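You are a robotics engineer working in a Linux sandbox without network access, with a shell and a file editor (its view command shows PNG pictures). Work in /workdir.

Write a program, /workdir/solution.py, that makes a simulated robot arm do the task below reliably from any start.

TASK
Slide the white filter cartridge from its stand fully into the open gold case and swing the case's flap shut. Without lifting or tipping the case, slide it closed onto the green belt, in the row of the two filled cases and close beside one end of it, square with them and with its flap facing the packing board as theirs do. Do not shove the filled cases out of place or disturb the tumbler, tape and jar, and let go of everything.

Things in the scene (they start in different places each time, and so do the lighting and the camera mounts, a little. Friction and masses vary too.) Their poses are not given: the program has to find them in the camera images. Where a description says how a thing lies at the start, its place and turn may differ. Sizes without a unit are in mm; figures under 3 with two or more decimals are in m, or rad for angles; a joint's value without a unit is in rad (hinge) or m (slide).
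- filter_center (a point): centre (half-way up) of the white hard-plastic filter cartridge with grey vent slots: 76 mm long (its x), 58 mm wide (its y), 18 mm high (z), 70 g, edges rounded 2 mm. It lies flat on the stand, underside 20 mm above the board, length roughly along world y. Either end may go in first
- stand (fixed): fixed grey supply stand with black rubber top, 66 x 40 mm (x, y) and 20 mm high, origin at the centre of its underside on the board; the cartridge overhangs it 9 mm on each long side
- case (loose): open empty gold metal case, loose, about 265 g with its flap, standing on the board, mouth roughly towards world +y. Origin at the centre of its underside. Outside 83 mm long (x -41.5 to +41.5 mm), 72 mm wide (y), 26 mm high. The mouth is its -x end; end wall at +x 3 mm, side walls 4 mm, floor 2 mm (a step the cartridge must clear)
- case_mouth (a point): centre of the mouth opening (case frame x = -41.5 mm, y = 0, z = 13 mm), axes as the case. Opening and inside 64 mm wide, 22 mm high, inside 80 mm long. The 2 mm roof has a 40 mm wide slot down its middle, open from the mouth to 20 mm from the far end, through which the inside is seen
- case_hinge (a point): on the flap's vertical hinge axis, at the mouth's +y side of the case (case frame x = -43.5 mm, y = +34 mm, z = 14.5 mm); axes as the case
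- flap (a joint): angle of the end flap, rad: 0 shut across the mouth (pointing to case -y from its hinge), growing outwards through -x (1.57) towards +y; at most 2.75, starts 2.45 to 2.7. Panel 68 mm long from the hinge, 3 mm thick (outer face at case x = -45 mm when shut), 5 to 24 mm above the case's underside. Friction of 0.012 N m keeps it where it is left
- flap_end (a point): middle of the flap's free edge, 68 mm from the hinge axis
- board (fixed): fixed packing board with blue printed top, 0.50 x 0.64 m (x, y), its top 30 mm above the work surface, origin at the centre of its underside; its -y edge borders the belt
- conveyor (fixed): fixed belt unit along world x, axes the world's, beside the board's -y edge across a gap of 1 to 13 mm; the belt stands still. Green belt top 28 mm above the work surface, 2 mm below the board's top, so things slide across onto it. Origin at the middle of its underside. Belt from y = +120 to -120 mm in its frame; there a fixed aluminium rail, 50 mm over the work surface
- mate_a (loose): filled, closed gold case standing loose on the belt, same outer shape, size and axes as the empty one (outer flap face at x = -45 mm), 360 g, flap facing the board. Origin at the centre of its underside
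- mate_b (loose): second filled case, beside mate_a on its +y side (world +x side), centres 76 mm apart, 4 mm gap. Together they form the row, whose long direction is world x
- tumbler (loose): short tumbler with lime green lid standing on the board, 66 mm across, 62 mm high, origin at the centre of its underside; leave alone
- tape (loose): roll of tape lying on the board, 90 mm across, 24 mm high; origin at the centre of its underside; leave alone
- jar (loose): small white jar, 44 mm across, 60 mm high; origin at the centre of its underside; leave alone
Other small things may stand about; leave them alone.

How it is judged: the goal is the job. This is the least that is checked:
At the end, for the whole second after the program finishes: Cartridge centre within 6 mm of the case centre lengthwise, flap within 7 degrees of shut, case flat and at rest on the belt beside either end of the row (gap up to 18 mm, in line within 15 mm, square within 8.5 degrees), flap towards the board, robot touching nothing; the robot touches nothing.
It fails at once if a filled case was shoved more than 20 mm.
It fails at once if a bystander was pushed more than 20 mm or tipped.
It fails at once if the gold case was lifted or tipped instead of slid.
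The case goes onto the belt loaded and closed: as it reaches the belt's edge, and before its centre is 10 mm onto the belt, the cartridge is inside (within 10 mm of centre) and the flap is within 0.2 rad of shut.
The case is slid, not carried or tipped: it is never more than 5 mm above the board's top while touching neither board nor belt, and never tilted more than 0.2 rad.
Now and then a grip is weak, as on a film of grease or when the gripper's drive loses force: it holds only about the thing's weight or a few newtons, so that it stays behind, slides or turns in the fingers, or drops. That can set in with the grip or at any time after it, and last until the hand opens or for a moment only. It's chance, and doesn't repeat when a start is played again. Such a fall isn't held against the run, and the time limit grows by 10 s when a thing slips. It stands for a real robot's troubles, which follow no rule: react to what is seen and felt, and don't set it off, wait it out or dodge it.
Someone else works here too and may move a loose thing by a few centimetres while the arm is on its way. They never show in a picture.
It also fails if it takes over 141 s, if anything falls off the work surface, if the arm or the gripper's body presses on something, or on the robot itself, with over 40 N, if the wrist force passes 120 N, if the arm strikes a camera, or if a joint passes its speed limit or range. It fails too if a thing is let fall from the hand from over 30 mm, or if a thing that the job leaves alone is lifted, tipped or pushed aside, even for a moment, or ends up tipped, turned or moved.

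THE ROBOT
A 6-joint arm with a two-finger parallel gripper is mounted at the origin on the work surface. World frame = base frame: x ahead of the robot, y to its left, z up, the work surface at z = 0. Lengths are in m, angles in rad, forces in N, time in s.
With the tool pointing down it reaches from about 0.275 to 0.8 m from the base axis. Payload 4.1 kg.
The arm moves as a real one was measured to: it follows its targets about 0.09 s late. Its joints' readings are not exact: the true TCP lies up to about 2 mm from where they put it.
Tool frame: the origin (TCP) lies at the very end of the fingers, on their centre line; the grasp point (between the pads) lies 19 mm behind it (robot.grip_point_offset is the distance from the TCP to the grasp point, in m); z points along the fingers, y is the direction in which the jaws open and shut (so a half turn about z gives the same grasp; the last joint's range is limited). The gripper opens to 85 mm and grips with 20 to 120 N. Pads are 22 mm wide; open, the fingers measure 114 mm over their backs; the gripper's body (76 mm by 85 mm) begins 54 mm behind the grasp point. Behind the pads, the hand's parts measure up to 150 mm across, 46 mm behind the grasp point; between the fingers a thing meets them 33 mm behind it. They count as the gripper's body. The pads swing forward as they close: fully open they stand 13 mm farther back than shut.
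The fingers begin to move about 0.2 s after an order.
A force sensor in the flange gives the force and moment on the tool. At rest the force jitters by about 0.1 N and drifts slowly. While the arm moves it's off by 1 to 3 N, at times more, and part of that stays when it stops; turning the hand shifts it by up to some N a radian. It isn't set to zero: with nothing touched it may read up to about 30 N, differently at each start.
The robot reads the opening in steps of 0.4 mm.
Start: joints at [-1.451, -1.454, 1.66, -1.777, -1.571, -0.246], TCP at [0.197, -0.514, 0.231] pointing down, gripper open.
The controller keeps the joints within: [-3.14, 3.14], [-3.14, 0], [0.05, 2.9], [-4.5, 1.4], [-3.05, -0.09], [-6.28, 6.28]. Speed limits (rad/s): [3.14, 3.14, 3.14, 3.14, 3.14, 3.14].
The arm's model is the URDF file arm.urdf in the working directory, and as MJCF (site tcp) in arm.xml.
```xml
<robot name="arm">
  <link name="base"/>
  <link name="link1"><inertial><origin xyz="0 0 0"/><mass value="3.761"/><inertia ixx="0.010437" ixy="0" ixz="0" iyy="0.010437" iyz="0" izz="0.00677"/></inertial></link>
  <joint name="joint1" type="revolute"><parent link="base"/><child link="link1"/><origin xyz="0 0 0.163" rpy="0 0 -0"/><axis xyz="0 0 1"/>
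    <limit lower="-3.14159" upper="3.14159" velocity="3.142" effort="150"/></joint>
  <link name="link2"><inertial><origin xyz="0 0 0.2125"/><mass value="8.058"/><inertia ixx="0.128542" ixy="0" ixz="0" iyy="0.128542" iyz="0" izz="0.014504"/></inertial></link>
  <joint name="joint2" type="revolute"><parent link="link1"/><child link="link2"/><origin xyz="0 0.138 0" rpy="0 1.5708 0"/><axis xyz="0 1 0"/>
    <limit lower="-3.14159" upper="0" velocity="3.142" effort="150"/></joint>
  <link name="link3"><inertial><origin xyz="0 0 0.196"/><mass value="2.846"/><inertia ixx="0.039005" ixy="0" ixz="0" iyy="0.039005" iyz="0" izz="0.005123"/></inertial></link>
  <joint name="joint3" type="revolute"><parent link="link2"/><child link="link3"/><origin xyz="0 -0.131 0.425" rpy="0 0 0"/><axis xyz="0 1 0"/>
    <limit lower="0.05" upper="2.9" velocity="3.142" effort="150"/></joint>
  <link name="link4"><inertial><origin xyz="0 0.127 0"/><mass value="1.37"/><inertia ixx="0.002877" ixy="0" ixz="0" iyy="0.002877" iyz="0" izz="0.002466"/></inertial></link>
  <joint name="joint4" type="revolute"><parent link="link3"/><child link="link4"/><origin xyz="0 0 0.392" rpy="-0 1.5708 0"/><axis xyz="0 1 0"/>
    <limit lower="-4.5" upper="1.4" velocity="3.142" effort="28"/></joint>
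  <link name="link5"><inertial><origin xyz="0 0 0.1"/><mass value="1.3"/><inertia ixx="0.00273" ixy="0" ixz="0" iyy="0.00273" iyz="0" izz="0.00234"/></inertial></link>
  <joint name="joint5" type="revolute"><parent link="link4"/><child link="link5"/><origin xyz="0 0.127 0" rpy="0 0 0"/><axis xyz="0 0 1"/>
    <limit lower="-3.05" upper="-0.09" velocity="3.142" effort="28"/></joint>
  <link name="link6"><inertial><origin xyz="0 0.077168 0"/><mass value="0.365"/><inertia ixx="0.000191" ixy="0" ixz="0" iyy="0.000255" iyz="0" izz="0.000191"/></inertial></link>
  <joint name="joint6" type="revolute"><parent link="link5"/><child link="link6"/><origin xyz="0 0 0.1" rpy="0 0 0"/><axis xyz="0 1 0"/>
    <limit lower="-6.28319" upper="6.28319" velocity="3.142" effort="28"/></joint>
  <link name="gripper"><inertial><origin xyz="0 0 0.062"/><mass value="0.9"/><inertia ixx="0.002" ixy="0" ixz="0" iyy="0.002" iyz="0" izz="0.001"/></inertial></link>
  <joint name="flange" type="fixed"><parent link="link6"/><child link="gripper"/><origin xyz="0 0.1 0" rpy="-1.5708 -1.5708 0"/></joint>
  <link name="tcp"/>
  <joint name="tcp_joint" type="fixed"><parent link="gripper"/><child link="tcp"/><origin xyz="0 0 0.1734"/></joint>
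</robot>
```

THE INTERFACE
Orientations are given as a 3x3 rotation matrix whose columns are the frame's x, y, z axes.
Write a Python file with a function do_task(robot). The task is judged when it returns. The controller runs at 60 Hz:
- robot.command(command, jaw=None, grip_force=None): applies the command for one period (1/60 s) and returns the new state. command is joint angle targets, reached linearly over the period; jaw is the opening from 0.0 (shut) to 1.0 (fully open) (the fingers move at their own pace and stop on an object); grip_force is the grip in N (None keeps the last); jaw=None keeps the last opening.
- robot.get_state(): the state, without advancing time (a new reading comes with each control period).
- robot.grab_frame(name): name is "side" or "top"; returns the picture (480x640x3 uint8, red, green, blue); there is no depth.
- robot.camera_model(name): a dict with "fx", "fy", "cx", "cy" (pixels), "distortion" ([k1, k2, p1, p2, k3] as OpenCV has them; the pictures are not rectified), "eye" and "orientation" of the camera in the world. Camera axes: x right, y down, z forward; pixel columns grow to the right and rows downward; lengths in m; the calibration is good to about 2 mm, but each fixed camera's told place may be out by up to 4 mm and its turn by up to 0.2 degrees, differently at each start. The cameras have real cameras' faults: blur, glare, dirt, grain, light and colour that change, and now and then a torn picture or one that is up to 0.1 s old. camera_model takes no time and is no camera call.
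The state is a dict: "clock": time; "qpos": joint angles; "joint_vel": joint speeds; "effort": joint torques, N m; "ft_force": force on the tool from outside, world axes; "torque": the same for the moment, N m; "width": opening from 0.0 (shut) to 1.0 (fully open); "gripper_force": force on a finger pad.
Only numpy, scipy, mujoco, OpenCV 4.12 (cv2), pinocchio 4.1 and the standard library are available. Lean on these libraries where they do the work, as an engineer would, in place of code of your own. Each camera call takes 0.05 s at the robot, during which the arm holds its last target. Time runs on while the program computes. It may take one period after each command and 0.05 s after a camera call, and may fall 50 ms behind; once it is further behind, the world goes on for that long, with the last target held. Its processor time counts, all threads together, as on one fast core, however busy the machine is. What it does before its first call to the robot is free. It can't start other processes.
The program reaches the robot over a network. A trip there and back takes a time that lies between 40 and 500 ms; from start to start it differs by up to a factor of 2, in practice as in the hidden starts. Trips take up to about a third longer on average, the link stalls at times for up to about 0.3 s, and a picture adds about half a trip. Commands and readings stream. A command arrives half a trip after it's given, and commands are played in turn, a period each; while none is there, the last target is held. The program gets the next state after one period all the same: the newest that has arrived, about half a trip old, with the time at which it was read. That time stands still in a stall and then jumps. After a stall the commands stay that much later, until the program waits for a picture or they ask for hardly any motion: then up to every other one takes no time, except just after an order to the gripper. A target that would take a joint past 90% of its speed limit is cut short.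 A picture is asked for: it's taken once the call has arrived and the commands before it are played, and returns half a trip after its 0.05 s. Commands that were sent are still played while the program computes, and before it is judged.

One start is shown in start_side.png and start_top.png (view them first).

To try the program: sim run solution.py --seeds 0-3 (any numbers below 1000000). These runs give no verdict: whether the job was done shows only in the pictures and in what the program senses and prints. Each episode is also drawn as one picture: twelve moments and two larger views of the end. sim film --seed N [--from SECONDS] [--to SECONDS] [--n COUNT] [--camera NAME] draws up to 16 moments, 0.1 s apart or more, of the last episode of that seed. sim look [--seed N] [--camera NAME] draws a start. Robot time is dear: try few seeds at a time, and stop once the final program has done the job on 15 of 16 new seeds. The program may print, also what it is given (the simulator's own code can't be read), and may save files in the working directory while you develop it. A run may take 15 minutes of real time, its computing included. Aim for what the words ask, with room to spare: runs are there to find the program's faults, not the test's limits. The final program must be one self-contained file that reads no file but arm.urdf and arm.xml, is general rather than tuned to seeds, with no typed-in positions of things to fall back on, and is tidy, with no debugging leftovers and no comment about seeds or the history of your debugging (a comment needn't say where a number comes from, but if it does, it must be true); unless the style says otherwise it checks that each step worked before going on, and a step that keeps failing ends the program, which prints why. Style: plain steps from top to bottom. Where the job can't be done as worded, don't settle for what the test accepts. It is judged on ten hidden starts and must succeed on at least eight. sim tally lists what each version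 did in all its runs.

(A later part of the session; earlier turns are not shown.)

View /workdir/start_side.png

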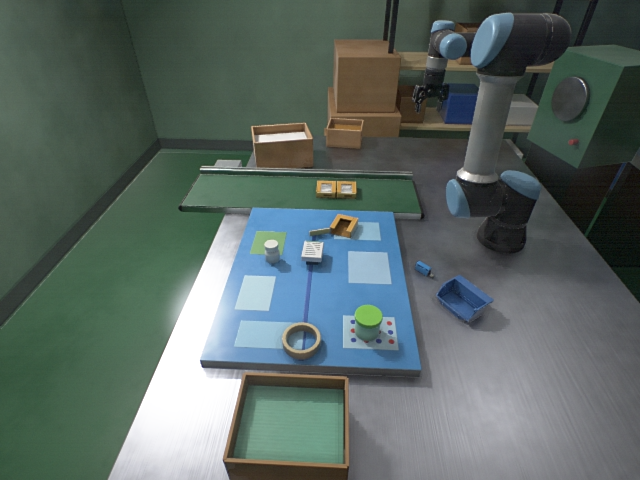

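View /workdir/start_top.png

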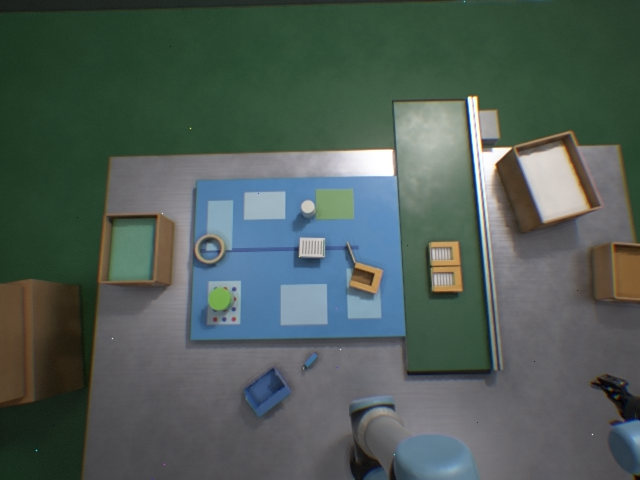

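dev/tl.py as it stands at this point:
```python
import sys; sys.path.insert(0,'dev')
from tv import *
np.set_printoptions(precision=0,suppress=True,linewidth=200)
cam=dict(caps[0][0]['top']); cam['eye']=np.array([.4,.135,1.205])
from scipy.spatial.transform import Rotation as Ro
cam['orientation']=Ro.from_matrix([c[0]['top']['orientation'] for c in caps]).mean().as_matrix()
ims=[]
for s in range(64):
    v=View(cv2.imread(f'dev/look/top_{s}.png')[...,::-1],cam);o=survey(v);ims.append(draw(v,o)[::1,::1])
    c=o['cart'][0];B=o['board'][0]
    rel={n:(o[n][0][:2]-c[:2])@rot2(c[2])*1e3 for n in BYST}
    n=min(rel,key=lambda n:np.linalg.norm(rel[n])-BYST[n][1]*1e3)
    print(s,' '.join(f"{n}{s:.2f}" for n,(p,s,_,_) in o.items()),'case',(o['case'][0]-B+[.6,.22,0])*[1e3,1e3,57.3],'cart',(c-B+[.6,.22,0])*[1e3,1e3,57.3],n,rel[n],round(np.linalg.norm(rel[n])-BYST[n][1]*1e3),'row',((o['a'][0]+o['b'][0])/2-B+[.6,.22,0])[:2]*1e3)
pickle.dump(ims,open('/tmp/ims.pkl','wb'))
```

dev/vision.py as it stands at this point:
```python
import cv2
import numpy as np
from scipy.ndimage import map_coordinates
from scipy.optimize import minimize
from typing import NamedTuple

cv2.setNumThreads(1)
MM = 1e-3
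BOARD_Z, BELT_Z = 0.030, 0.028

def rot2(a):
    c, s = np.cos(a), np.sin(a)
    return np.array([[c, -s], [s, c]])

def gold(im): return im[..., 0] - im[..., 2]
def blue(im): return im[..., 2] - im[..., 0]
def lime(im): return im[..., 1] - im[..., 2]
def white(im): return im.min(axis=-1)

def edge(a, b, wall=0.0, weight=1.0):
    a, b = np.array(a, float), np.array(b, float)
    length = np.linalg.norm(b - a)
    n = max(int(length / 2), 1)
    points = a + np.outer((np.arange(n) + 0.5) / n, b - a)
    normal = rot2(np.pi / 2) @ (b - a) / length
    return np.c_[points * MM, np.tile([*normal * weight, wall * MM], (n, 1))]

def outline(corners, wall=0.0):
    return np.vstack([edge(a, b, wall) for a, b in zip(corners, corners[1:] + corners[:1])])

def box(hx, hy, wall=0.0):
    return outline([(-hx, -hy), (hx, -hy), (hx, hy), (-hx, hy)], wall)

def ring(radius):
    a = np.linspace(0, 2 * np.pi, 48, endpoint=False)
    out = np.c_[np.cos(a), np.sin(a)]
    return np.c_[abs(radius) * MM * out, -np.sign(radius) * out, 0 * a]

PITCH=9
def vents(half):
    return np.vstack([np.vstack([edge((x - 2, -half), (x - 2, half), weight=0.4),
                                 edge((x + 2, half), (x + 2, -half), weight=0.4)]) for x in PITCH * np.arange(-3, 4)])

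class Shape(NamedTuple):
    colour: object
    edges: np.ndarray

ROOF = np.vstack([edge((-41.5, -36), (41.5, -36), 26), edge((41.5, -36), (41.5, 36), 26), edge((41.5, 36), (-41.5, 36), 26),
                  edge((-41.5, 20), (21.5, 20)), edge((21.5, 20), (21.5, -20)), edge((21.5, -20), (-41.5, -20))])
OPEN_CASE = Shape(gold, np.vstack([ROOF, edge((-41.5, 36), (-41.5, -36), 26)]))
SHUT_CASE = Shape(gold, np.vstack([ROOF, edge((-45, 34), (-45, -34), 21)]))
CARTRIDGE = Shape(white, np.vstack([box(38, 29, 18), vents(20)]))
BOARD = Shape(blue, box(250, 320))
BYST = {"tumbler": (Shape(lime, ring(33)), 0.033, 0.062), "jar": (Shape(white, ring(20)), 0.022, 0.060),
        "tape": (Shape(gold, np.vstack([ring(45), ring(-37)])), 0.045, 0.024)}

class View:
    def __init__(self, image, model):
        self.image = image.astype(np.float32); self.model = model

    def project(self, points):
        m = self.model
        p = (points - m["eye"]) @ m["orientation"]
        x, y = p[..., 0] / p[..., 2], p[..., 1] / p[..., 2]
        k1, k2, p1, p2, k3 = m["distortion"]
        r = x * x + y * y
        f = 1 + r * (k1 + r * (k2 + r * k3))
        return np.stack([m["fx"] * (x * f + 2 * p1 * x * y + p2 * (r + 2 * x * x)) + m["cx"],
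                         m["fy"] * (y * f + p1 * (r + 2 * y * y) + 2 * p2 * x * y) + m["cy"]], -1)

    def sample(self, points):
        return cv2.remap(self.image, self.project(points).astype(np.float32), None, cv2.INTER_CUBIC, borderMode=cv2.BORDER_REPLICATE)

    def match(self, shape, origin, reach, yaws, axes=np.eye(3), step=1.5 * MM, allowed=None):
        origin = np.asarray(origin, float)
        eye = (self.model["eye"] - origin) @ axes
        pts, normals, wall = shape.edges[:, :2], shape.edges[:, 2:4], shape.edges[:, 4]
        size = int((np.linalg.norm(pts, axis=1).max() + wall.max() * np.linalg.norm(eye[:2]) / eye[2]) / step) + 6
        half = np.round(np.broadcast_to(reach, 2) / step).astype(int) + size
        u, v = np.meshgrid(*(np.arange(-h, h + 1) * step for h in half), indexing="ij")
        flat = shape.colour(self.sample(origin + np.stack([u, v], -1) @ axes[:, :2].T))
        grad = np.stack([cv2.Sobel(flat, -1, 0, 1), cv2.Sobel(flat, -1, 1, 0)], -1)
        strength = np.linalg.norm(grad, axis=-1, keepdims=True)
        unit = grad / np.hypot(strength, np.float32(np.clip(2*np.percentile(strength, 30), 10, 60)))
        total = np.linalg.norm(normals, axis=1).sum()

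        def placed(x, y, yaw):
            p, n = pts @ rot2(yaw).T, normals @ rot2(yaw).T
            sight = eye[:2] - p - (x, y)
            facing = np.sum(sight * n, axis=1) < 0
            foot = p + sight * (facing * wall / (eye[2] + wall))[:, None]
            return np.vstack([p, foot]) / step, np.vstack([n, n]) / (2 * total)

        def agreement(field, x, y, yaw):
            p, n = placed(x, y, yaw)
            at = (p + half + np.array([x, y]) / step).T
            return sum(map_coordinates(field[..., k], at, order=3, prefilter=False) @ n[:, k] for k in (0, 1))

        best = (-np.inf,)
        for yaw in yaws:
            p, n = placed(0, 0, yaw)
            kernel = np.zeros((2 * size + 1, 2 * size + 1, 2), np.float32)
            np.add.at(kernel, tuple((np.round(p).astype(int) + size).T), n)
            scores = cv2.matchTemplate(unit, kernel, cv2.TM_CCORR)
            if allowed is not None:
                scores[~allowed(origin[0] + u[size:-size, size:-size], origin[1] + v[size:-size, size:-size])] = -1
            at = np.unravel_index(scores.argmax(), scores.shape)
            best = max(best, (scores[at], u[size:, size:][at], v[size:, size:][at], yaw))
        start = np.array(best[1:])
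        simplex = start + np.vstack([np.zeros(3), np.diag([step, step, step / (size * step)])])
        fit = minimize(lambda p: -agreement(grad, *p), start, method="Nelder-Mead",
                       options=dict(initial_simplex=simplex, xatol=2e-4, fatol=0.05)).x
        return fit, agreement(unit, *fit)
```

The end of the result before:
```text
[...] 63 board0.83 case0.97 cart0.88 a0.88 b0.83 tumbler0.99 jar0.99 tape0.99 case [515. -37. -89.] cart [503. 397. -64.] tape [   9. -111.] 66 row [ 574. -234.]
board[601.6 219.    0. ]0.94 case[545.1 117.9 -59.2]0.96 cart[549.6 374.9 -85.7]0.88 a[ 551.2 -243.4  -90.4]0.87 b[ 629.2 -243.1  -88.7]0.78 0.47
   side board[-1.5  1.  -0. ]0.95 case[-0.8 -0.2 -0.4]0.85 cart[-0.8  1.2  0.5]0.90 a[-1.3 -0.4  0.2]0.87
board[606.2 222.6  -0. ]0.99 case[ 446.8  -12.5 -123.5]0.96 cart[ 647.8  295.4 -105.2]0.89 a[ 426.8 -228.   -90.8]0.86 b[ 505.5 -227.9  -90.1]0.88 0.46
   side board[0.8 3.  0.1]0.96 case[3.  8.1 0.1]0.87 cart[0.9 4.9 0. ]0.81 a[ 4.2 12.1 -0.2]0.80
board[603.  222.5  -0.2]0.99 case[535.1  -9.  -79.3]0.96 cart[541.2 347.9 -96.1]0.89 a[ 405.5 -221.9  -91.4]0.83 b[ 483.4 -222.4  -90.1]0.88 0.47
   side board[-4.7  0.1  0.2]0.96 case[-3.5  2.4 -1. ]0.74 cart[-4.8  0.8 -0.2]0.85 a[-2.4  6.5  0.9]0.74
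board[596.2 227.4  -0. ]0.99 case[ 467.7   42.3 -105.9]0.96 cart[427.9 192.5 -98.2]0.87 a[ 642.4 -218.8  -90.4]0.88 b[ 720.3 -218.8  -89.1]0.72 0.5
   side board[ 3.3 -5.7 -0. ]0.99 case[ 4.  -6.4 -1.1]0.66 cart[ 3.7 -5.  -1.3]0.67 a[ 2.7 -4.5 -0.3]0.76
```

```bash
cd /workdir; sed -i 's/def gold(im): return im\[..., 0\] - im\[..., 2\]/def gold(im): return im[..., 0] + im[..., 1] - im[..., 2]/' dev/vision.py
python3 dev/tl.py | awk '{print $1,$3,$4,$5,$6,$9}' | column -c 200; python3 dev/tv.py | grep -v '^\[\|^ [0-9]' | awk 'NR%4==1||NR%4==0'
cat > dev/arm0.py <<'E'
import mujoco
from scipy.spatial.transform import Rotation
class Arm:
    def __init__(self, robot):
        self.robot = robot
        self.model = mujoco.MjModel.from_xml_path("arm.xml"); self.data = mujoco.MjData(self.model)
        self.state = robot.get_state(); self.q = np.array(self.state["qpos"]); self.log=[]
        p, r = self.forward(self.q)
        self.pose = np.array([p[0], p[1], p[2] - BOARD_Z, np.arctan2(r[1, 0], r[0, 0]), 0.0])
    def forward(self, q):
        self.data.qpos[:] = q
        mujoco.mj_kinematics(self.model, self.data)
        return self.data.site_xpos[0].copy(), self.data.site_xmat[0].reshape(3, 3).copy()
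    def solve(self, pose, q):
        goal = pose[:3] + (0, 0, BOARD_Z)
        axes = Rotation.from_euler("ZY", [pose[3], -pose[4]]).as_matrix() * (1, -1, -1)
        jac = np.zeros((6, 6))
        for _ in range(20):
            p, r = self.forward(q)
            error = np.r_[goal - p, Rotation.from_matrix(axes @ r.T).as_rotvec()]
            if np.abs(error).max() < 2e-5: return q
            mujoco.mj_comPos(self.model, self.data); mujoco.mj_jacSite(self.model, self.data, jac[:3], jac[3:], 0)
            q = q + np.linalg.solve(jac, error)
        raise RuntimeError
    def tick(self,*a):
        self.state=self.robot.command(self.q,*a); self.log.append((self.q.copy(),self.state))
    def move(self, speed=0.3, **k):
        goal=self.pose.copy()
        for i,n in enumerate(('x','y','z','yaw','tilt')): goal[i]=k.get(n,goal[i])
        n=int(max(np.abs((goal-self.pose)/[.01,.01,.01,.1,.1])))+2
        qs=[self.q]
        for p in np.linspace(self.pose,goal,n)[1:]: qs.append(self.solve(p,qs[-1]))
        qs=np.array(qs); d=np.linalg.norm(goal[:3]-self.pose[:3])
        T=max(d/speed, np.abs(np.diff(qs,axis=0)).max()*(n-1)/1.2, .3)
        t=np.linspace(0,1,int(T*60)+1)[1:]
        for s in t*t*(3-2*t):
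            self.q=np.array([np.interp(s*(n-1),np.arange(n),c) for c in qs.T]); self.tick()
        self.pose=goal
    def wait(self,t,*a):
        for _ in range(int(t*60)): self.tick(*a)
    def rep(self,tag):
        s=self.state; print(tag,round(s['clock'],2),'err',(self.forward(s['qpos'])[0]-self.forward(self.q)[0])*1e3,'F',s['ft_force'],'M',s['torque'],'w',round(s['width']*85,1),round(s['gripper_force'],1))
E
cat dev/vision.py dev/arm0.py > dev/e1.py; sed -n '/^def survey/,/return out$/p' dev/tv.py >> dev/e1.py; cat >> dev/e1.py <<'E'
import pickle
def do_task(robot):
    np.set_printoptions(precision=2,suppress=True,linewidth=200)
    a=Arm(robot); cams={n:robot.camera_model(n) for n in('top','side')}; pics=[]
    def pic(tag,ns=('top','side')):
        a.wait(.2)
        for n in ns: pics.append((tag,n,robot.grab_frame(n),a.pose.copy()))
        return View(pics[-len(ns)][2],cams[ns[0]])
    try:
        o=survey(pic('start')); print(a.pose)
        c=o['case'][0]; k=o['cart'][0]
        a.move(x=c[0],y=c[1],z=.13,yaw=c[2]); pic('hover')
        a.move(z=.025); a.wait(.8); a.rep('above')
        a.move(z=.014); a.wait(.8); a.rep('part')
        a.move(z=.004); a.wait(.8); a.rep('down'); a.wait(1.5,0,20); a.rep('grip')
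        sx=.58;sy=-.01
        a.move(x=sx,y=sy,yaw=-np.pi/2,speed=.08); a.wait(.8); a.rep('slid')
        for z in (.0035,.003,.0025):
            a.move(z=z); a.wait(.7); a.rep(f'press{z}')
        a.wait(1.2,1.0); a.rep('open'); a.move(z=.13); a.move(x=.27,y=-.14)
        o2=survey(pic('park')); print('staged',(o2['case'][0]-[sx,sy,-np.pi/2])*[1e3,1e3,57.3]); dx=sx-o2['case'][0][0]
        g=k[:2]+rot2(k[2])@[-.018,0]+[dx,0]
        a.tick(72/85); a.move(x=g[0],y=g[1],yaw=k[2]); pic('hover2',('side',)); a.rep('hover')
        a.move(z=.04); a.move(z=.019,speed=.04); a.wait(.7); a.rep('down'); a.wait(1.5,0,40); a.rep('grip')
        a.move(z=.031); y0=o2['case'][0][1]+.0415+.012+.056
        a.move(x=sx,y=y0,yaw=-np.pi/2,speed=.15); pic('inhand'); a.rep('inhand')
        a.move(tilt=.45); pic('t25',('top',)); a.move(tilt=.65); pic('t37',('top',)); a.move(tilt=0)
        a.move(z=.003,speed=.05); a.wait(.7); a.rep('pre'); a.move(y=y0-.040,speed=.03); a.wait(.7); a.rep('in')
        a.wait(1.2,68/85); a.rep('rel'); a.move(z=.13); pic('hover3',('side',)); a.tick(0); a.move(x=.27,y=-.14); pic('park2')
        a.move(x=.5,y=-.06); a.move(z=.004); a.wait(.8); a.rep('st'); f0=a.state['ft_force'][2]
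        for z in np.arange(.003,-.006,-.00075):
            a.move(z=z); a.wait(.7); a.rep(f'z{z*1e3:.2f}')
            if a.state['ft_force'][2]-f0>25: break
        a.move(z=.1)
    finally:
        pickle.dump((cams,pics,a.log),open('/workdir/dev/e1.pkl','wb'))
E
sim run dev/e1.py --seeds 0
```

```text
board[601.6 219.    0. ]0.94 case[545.4 118.3 -59.3]0.96 cart[549.6 374.9 -85.7]0.88 a[ 552.  -241.9  -90.5]0.88 b[ 629.8 -241.7  -89.9]0.75 0.62
   side board[-1.5  1.  -0. ]0.95 case[-1.3  0.4 -1.1]0.86 cart[-0.8  1.2  0.5]0.90 a[-1.6 -2.9  1.3]0.83
board[606.2 222.6  -0. ]0.99 case[ 447.1  -12.3 -123.6]0.95 cart[ 647.8  295.4 -105.2]0.89 a[ 427.9 -226.2  -90.3]0.89 b[ 505.8 -225.9  -90.4]0.87 0.63
   side board[0.8 3.  0.1]0.96 case[3.2 8.9 0.3]0.76 cart[0.9 4.9 0. ]0.81 a[ 2.6  9.6 -0.9]0.80
board[603.  222.5  -0.2]0.99 case[535.1  -8.6 -79.2]0.95 cart[541.2 347.9 -96.1]0.89 a[ 406.1 -220.4  -90.3]0.89 b[ 483.5 -220.8  -90.2]0.90 0.6
   side board[-4.7  0.1  0.2]0.96 case[-4.5  4.6 -1.1]0.85 cart[-4.8  0.8 -0.2]0.85 a[-3.6  4.4  0.6]0.74
board[596.2 227.4  -0. ]0.99 case[ 467.8   42.5 -106.1]0.97 cart[427.9 192.5 -98.2]0.87 a[ 642.4 -217.2  -90.3]0.93 b[ 719.2 -217.1  -90.6]0.77 0.62
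   side board[ 3.3 -5.7 -0. ]0.99 case[ 3.3 -4.5  0.1]0.91 cart[ 3.7 -5.  -1.3]0.67 a[ 2.5 -6.3  0.8]0.87
seed 0: ran (49.03 s, 0.97 s of it while the program computed)
  peaks (forces smoothed over 0.04 s; joint_speed as a share of its limit): {'wrist_N': 36.79, 'joint_speed': 0.53}
  printed:
    [ 0.2  -0.51  0.2  -1.2   0.  ]
    above 6.14 err [-0.    0.   -0.01] F [ 3.83  5.02 -8.31] M [ 0.18 -0.06  0.06] w 84.8 0.0
    part 7.26 err [-0.    0.   -0.01] F [ 3.17  5.18 -7.74] M [ 0.19 -0.03  0.05] w 84.8 0.0
    down 8.37 err [-0.  0. -0.] F [ 3.9   5.07 -7.8 ] M [ 0.18 -0.06  0.05] w 84.8 0.0
    grip 9.88 err [-0.04 -0.04  0.1 ] F [ 1.55  4.63 -5.03] M [0.13 0.64 0.05] w 71.2 23.6
    slid 11.22 err [-0.09 -0.04  0.17] F [-0.26  4.7  -4.89] M [0.18 0.94 0.1 ] w 71.2 23.8
    press0.0035 12.23 err [-0.05 -0.05  0.59] F [-4.57  5.44  4.31] M [0.4  2.38 0.08] w 71.2 24.9
    press0.003 13.23 err [-0.02 -0.05  1.01] F [-9.15  6.18 13.34] M [0.6  3.83 0.06] w 71.2 25.9
    press0.0025 14.22 err [ 0.01 -0.07  1.41] F [-14.12   7.23  22.5 ] M [0.81 5.31 0.04] w 71.2 27.0
    open 15.43 err [0. 0. 0.] F [ 4.36  4.35 -8.29] M [ 0.16 -0.08  0.05] w 84.8 0.0
    staged [ 3.16  0.47 -0.59]
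    hover 20.82 err [-14.23 -26.86   0.02] F [ 4.94  3.92 -8.34] M [ 0.25 -0.17  0.05] w 72.0 0.0
    down 22.95 err [-0.03 -0.02 -0.05] F [ 5.09  4.75 -7.64] M [ 0.19 -0.11  0.06] w 72.0 0.0
    grip 24.44 err [0.12 0.09 0.27] F [ 4.15  4.05 -5.09] M [0.19 0.06 0.06] w 56.8 43.4
    inhand 26.74 err [-2.39 15.85 -0.07] F [ 4.39  3.92 -9.4 ] M [ 0.14 -0.11  0.06] w 56.8 43.0
    pre 31.99 err [-0.07  0.   -0.1 ] F [ 5.14  4.23 -8.62] M [ 0.19 -0.11  0.05] w 56.8 43.0
    in 34.04 err [-0.07  0.01 -0.09] F [ 4.81  4.94 -9.  ] M [ 0.2  -0.09  0.05] w 56.8 43.0
    rel 35.23 err [ 0.01 -0.   -0.  ] F [ 4.83  5.15 -7.86] M [ 0.19 -0.09  0.07] w 68.1 0.0
    st 41.03 err [-0.    0.01 -0.01] F [ 3.55  5.   -7.91] M [ 0.18 -0.05  0.05] w 0.0 0.0
    z3.00 42.02 err [-0.  0. -0.] F [ 4.35  5.19 -8.45] M [ 0.19 -0.07  0.06] w 0.0 0.0
    z2.25 43.01 err [-0.  0. -0.] F [ 4.42  4.92 -8.02] M [ 0.18 -0.09  0.06] w 0.0 0.0
    z1.50 44.01 err [ 0.  0. -0.] F [ 4.35  4.76 -7.82] M [ 0.18 -0.08  0.05] w 0.0 0.0
    z0.75 45.03 err [0. 0. 0.] F [ 4.08  4.71 -7.64] M [ 0.18 -0.08  0.05] w 0.0 0.0
    z0.00 46.0 err [ 0.08 -0.02  0.45] F [-2.06  6.73  4.45] M [0.71 1.65 0.06] w 0.0 6.2
    z-0.75 47.03 err [ 0.18 -0.04  1.05] F [-10.43   9.41  21.83] M [1.46 4.04 0.05] w 0.0 14.8
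seed 0 drawn, picture: /workdir/pics/film_5_0.png
1 run
bash: column: command not found
```

View /workdir/pics/film_5_0.png

```bash
cd /workdir; python3 dev/tl.py | awk '{printf "%s %s %s %s %s %s | ",$1,$3,$4,$5,$6,$9; if(NR%3==0)print ""}'; cat > dev/v1.py <<'E'
import pickle,cv2,numpy as np
cams,pics,log=pickle.load(open('dev/e1.pkl','rb'))
ims=[]
for tag,n,im,p in pics[2:]:
    c=im[170:350,280:480] if n=='top' else im[130:310,220:420]
    c=cv2.resize(c[...,::-1],None,fx=2.4,fy=2.4,interpolation=cv2.INTER_CUBIC); cv2.putText(c,tag,(5,20),0,.7,(0,0,255),2); ims.append(c)
while len(ims)%4: ims.append(0*ims[0])
cv2.imwrite('/tmp/p.png',np.vstack([np.hstack(ims[i:i+4]) for i in range(0,len(ims),4)]))
np.set_printoptions(precision=2,suppress=True,linewidth=200)
for q,s in log[::6]:
    if 8.2<s['clock']<11.3 or 14.2<s['clock']<15.4 or 22.9<s['clock']<27: print(round(s['clock'],2),round(s['width']*85,1),round(s['gripper_force'],1),s['ft_force'])
E
python3 dev/v1.py
```

View /tmp/p.png

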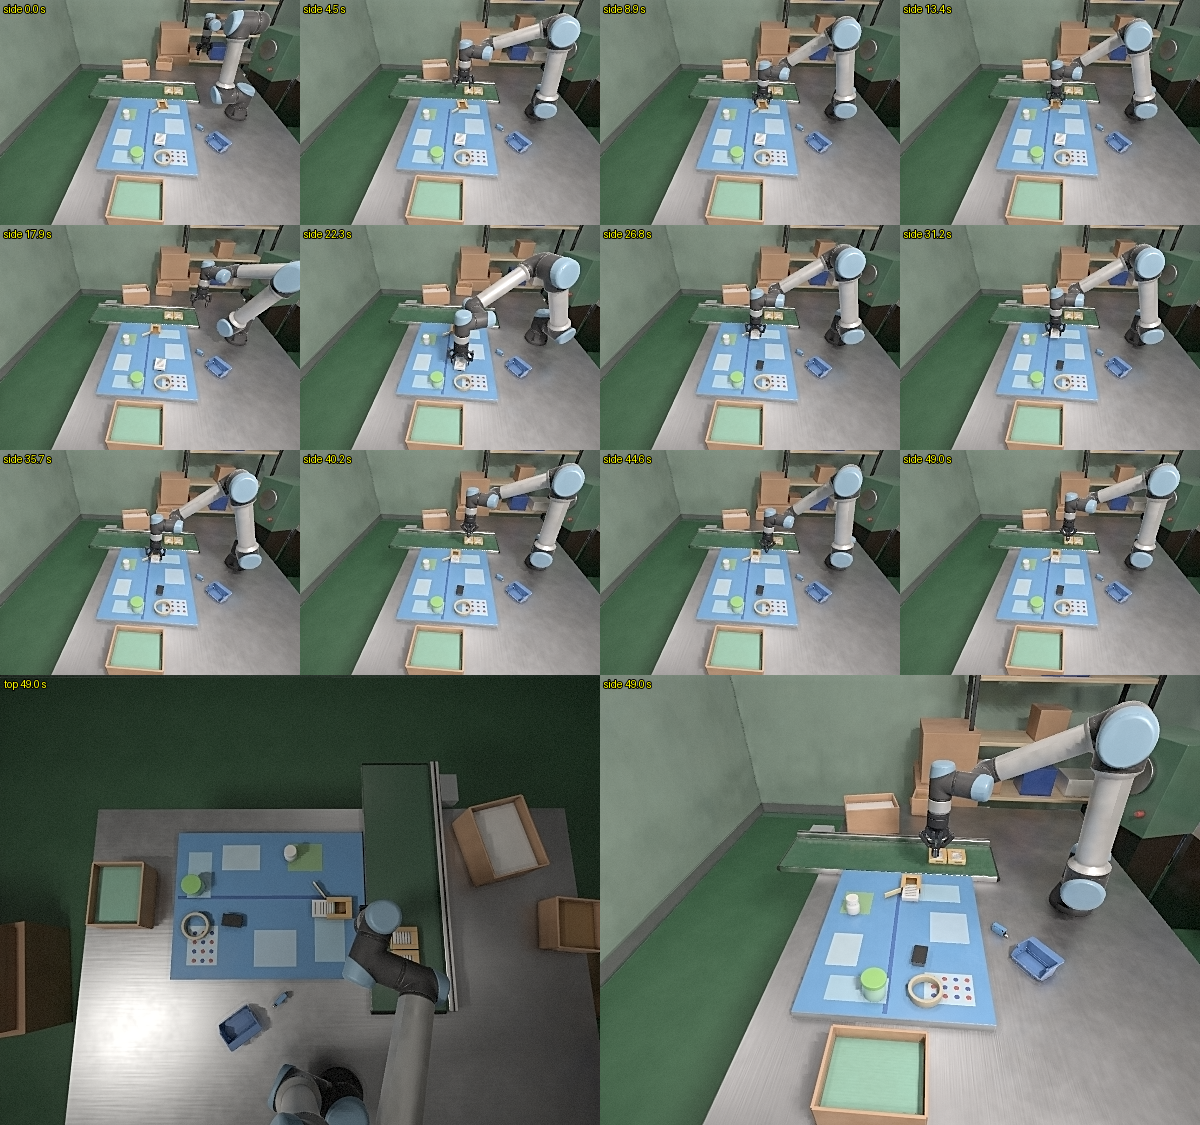

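```text
0 case0.95 cart0.89 a0.84 b0.86 tape0.99 | 1 case0.97 cart0.86 a0.93 b0.77 tape0.96 | 2 case0.95 cart0.89 a0.90 b0.91 tape0.98 | 
3 case0.96 cart0.87 a0.88 b0.73 tape0.99 | 4 case0.88 cart0.86 a0.92 b0.89 tape0.95 | 5 case0.97 cart0.90 a0.91 b0.80 tape0.98 | 
6 case0.94 cart0.88 a0.86 b0.82 tape0.98 | 7 case0.88 cart0.91 a0.88 b0.86 tape0.99 | 8 case0.94 cart0.86 a0.94 b0.77 tape0.99 | 
9 case0.96 cart0.85 a0.90 b0.73 tape0.93 | 10 case0.97 cart0.89 a0.93 b0.89 tape0.97 | 11 case0.92 cart0.87 a0.93 b0.93 tape0.89 | 
12 case0.94 cart0.87 a0.93 b0.88 tape0.99 | 13 case0.97 cart0.88 a0.91 b0.82 tape0.84 | 14 case0.89 cart0.85 a0.91 b0.72 tape1.00 | 
15 case0.97 cart0.85 a0.93 b0.89 tape0.99 | 16 case0.96 cart0.85 a0.88 b0.82 tape0.94 | 17 case0.96 cart0.87 a0.87 b0.85 tape0.99 | 
18 case0.96 cart0.68 a0.91 b0.89 tape0.91 | 19 case0.94 cart0.88 a0.93 b0.92 tape0.99 | 20 case0.96 cart0.84 a0.94 b0.80 tape0.98 | 
21 case0.97 cart0.91 a0.94 b0.93 tape0.99 | 22 case0.97 cart0.90 a0.78 b0.89 tape0.98 | 23 case0.97 cart0.81 a0.90 b0.88 tape0.99 | 
24 case0.91 cart0.91 a0.90 b0.81 tape0.99 | 25 case0.94 cart0.86 a0.90 b0.81 tape0.96 | 26 case0.89 cart0.86 a0.93 b0.76 tape0.99 | 
27 case0.97 cart0.89 a0.94 b0.83 tape0.98 | 28 case0.92 cart0.89 a0.94 b0.91 tape0.98 | 29 case0.98 cart0.88 a0.87 b0.87 tape0.99 | 
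30 case0.97 cart0.85 a0.88 b0.77 tape0.98 | 31 case0.95 cart0.82 a0.93 b0.77 tape0.97 | 32 case0.93 cart0.91 a0.87 b0.82 tape0.99 | 
33 case0.97 cart0.89 a0.86 b0.87 tape0.99 | 34 case0.93 cart0.88 a0.95 b0.75 tape0.99 | 35 case0.88 cart0.85 a0.91 b0.73 tape0.99 | 
36 case0.97 cart0.84 a0.95 b0.85 tape1.00 | 37 case0.98 cart0.91 a0.86 b0.74 tape0.98 | 38 case0.92 cart0.86 a0.92 b0.77 tape0.99 | 
39 case0.97 cart0.83 a0.92 b0.83 tape0.99 | 40 case0.95 cart0.90 a0.89 b0.88 tape0.99 | 41 case0.97 cart0.89 a0.89 b0.73 tape0.99 | 
42 case0.97 cart0.89 a0.94 b0.78 tape1.00 | 43 case0.98 cart0.90 a0.88 b0.70 tape1.00 | 44 case0.89 cart0.87 a0.90 b0.73 tape0.98 | 
45 case0.89 cart0.75 a0.89 b0.73 tape0.99 | 46 case0.97 cart0.86 a0.93 b0.75 tape0.99 | 47 case0.97 cart0.90 a0.85 b0.85 tape0.99 | 
48 case0.90 cart0.89 a0.85 b0.70 tape1.00 | 49 case0.97 cart0.90 a0.86 b0.74 tape0.99 | 50 case0.97 cart0.84 a0.91 b0.73 tape0.99 | 
51 case0.90 cart0.85 a0.91 b0.90 tape0.99 | 52 case0.96 cart0.85 a0.91 b0.92 tape0.99 | 53 case0.97 cart0.86 a0.86 b0.74 tape1.00 | 
54 case0.97 cart0.84 a0.94 b0.79 tape0.99 | 55 case0.91 cart0.89 a0.93 b0.88 tape0.96 | 56 case0.97 cart0.82 a0.90 b0.74 tape0.96 | 
57 case0.97 cart0.89 a0.87 b0.76 tape0.99 | 58 case0.90 cart0.89 a0.90 b0.86 tape0.94 | 59 case0.97 cart0.90 a0.91 b0.82 tape1.00 | 
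60 case0.90 cart0.88 a0.90 b0.75 tape0.99 | 61 case0.96 cart0.90 a0.90 b0.74 tape0.99 | 62 case0.97 cart0.90 a0.95 b0.88 tape0.97 | 
63 case0.96 cart0.88 a0.88 b0.81 tape1.00 | 8.22 84.8 0.0 [ 3.86  5.15 -7.64]
8.32 84.8 0.0 [ 3.98  5.38 -7.66]
8.4 84.8 0.0 [ 3.89  4.96 -7.77]
8.49 84.8 0.0 [ 4.09  5.06 -7.83]
8.61 84.8 0.0 [ 3.81  5.05 -7.58]
8.72 84.8 0.0 [ 3.94  5.06 -7.59]
8.8 84.8 0.0 [ 3.96  5.04 -7.58]
8.88 84.8 0.0 [ 3.9   4.9  -7.87]
9.01 81.7 0.0 [ 3.87  5.18 -7.74]
9.09 71.2 20.4 [-0.84  6.32  6.44]
9.21 71.2 23.6 [ 1.33  4.72 -4.89]
9.31 71.2 23.6 [ 1.54  4.65 -4.79]
9.42 71.2 23.6 [ 1.54  4.88 -4.99]
9.45 71.2 23.6 [ 1.54  4.86 -5.  ]
9.59 71.2 23.6 [ 1.53  4.83 -4.9 ]
9.71 71.2 23.6 [ 1.59  4.91 -4.97]
9.81 71.2 23.6 [ 1.39  4.64 -4.79]
9.92 71.2 23.6 [ 1.44  4.81 -4.81]
10.01 71.2 23.6 [ 1.5   4.69 -4.7 ]
10.12 71.2 23.6 [ 1.73  4.63 -4.71]
10.21 71.2 23.6 [ 1.55  4.81 -4.92]
10.3 71.2 23.9 [-1.36  4.6  -2.37]
10.42 71.2 23.5 [ 0.03  5.07 -5.43]
10.51 71.2 23.4 [-0.11  4.64 -6.15]
10.61 71.2 23.4 [ 1.34  3.91 -6.39]
10.64 71.2 23.5 [ 1.53  2.83 -6.14]
10.76 71.2 23.7 [-0.32  3.87 -3.81]
10.91 71.2 24.0 [-0.52  4.67 -2.17]
10.99 71.2 23.9 [-0.56  4.83 -3.81]
11.1 71.2 23.8 [-0.04  4.29 -4.3 ]
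11.2 71.2 23.8 [ 0.09  4.53 -4.44]
14.21 71.2 27.0 [-14.13   6.95  22.74]
14.29 71.2 27.0 [-14.1    7.24  22.37]
14.38 71.2 27.0 [-14.26   7.06  22.67]
14.51 71.2 27.0 [-14.14   7.23  22.63]
14.6 71.2 27.0 [-14.08   7.27  22.66]
14.69 71.2 27.0 [-14.25   7.01  22.53]
14.82 73.6 0.0 [ 2.7   4.33 -9.52]
14.89 83.3 0.0 [ 4.54  4.09 -8.27]
14.95 84.8 0.0 [ 4.5   4.26 -8.61]
15.09 84.8 0.0 [ 4.39  4.36 -8.18]
15.21 84.8 0.0 [ 4.36  4.22 -8.49]
15.32 84.8 0.0 [ 4.58  4.13 -8.19]
22.95 72.0 0.0 [ 5.09  4.75 -7.64]
23.08 72.0 0.0 [ 5.05  4.39 -7.65]
23.18 72.0 0.0 [ 4.88  4.27 -7.49]
23.28 72.0 0.0 [ 5.06  4.22 -7.49]
23.33 72.0 0.0 [ 5.05  4.44 -7.57]
23.48 72.0 0.0 [ 5.26  4.32 -7.64]
23.55 65.0 0.0 [ 5.12  4.35 -7.44]
23.68 56.8 43.4 [ 3.99  3.86 -4.63]
23.77 56.8 43.4 [ 4.08  3.98 -5.14]
23.87 56.8 43.4 [ 3.89  4.26 -5.13]
23.95 56.8 43.4 [ 4.24  4.06 -5.13]
24.06 56.8 43.4 [ 4.08  3.96 -5.19]
24.06 56.8 43.4 [ 4.08  3.96 -5.19]
24.06 56.8 43.4 [ 4.08  3.96 -5.19]
24.36 56.8 43.4 [ 4.09  4.11 -5.28]
24.46 56.8 43.4 [ 4.13  3.86 -5.2 ]
24.53 56.8 43.4 [ 4.14  3.88 -5.07]
24.68 56.8 43.4 [ 4.17  4.12 -5.1 ]
24.78 56.8 43.4 [ 3.86  4.04 -5.17]
24.88 56.8 43.0 [ 4.16  4.03 -9.11]
24.95 56.8 43.0 [ 4.7   3.89 -9.98]
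25.04 56.8 43.0 [  4.92   3.49 -10.61]
25.11 56.8 43.0 [  5.54   4.27 -10.22]
25.27 56.8 43.0 [ 4.91  4.54 -9.29]
25.38 56.8 43.0 [ 5.26  4.5  -8.95]
25.48 56.8 43.0 [ 4.96  5.13 -9.41]
25.57 56.8 43.0 [  6.14   4.58 -10.19]
25.68 56.8 43.0 [ 3.02  4.82 -8.86]
25.71 56.8 43.0 [ 3.77  5.65 -8.9 ]
25.88 56.8 43.0 [ 5.06  4.77 -9.09]
25.98 56.8 43.0 [ 3.58  5.49 -8.44]
26.07 56.8 43.0 [ 4.3   4.29 -8.05]
26.15 56.8 43.0 [ 5.1   4.02 -9.56]
26.27 56.8 43.0 [  4.44   5.   -10.15]
26.36 56.8 43.0 [ 4.5   3.2  -9.55]
26.48 56.8 43.0 [ 4.72  4.65 -8.53]
26.58 56.8 43.0 [ 4.44  3.56 -9.6 ]
26.68 56.8 43.0 [ 4.17  5.25 -9.44]
```

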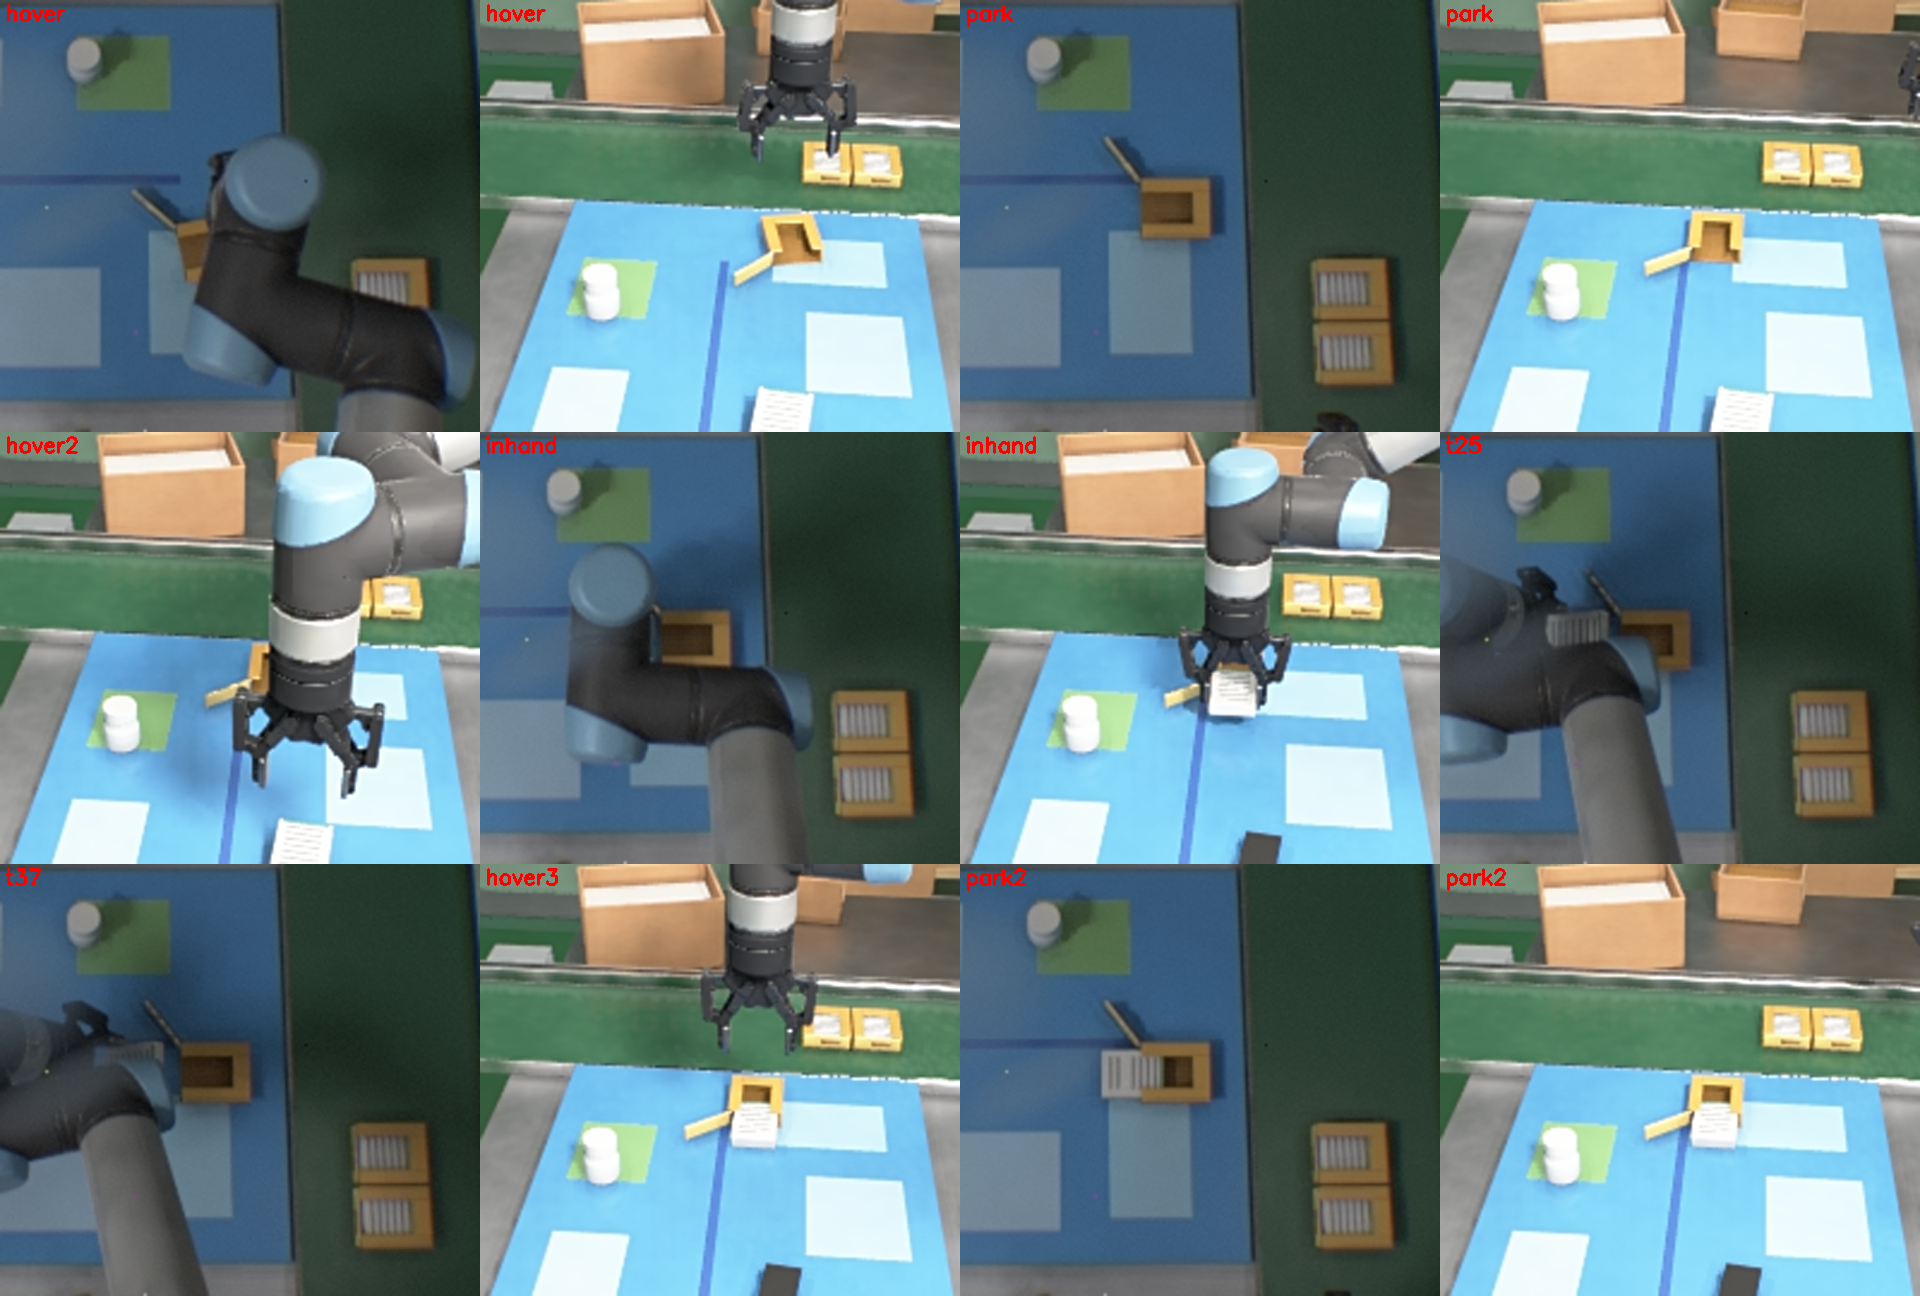

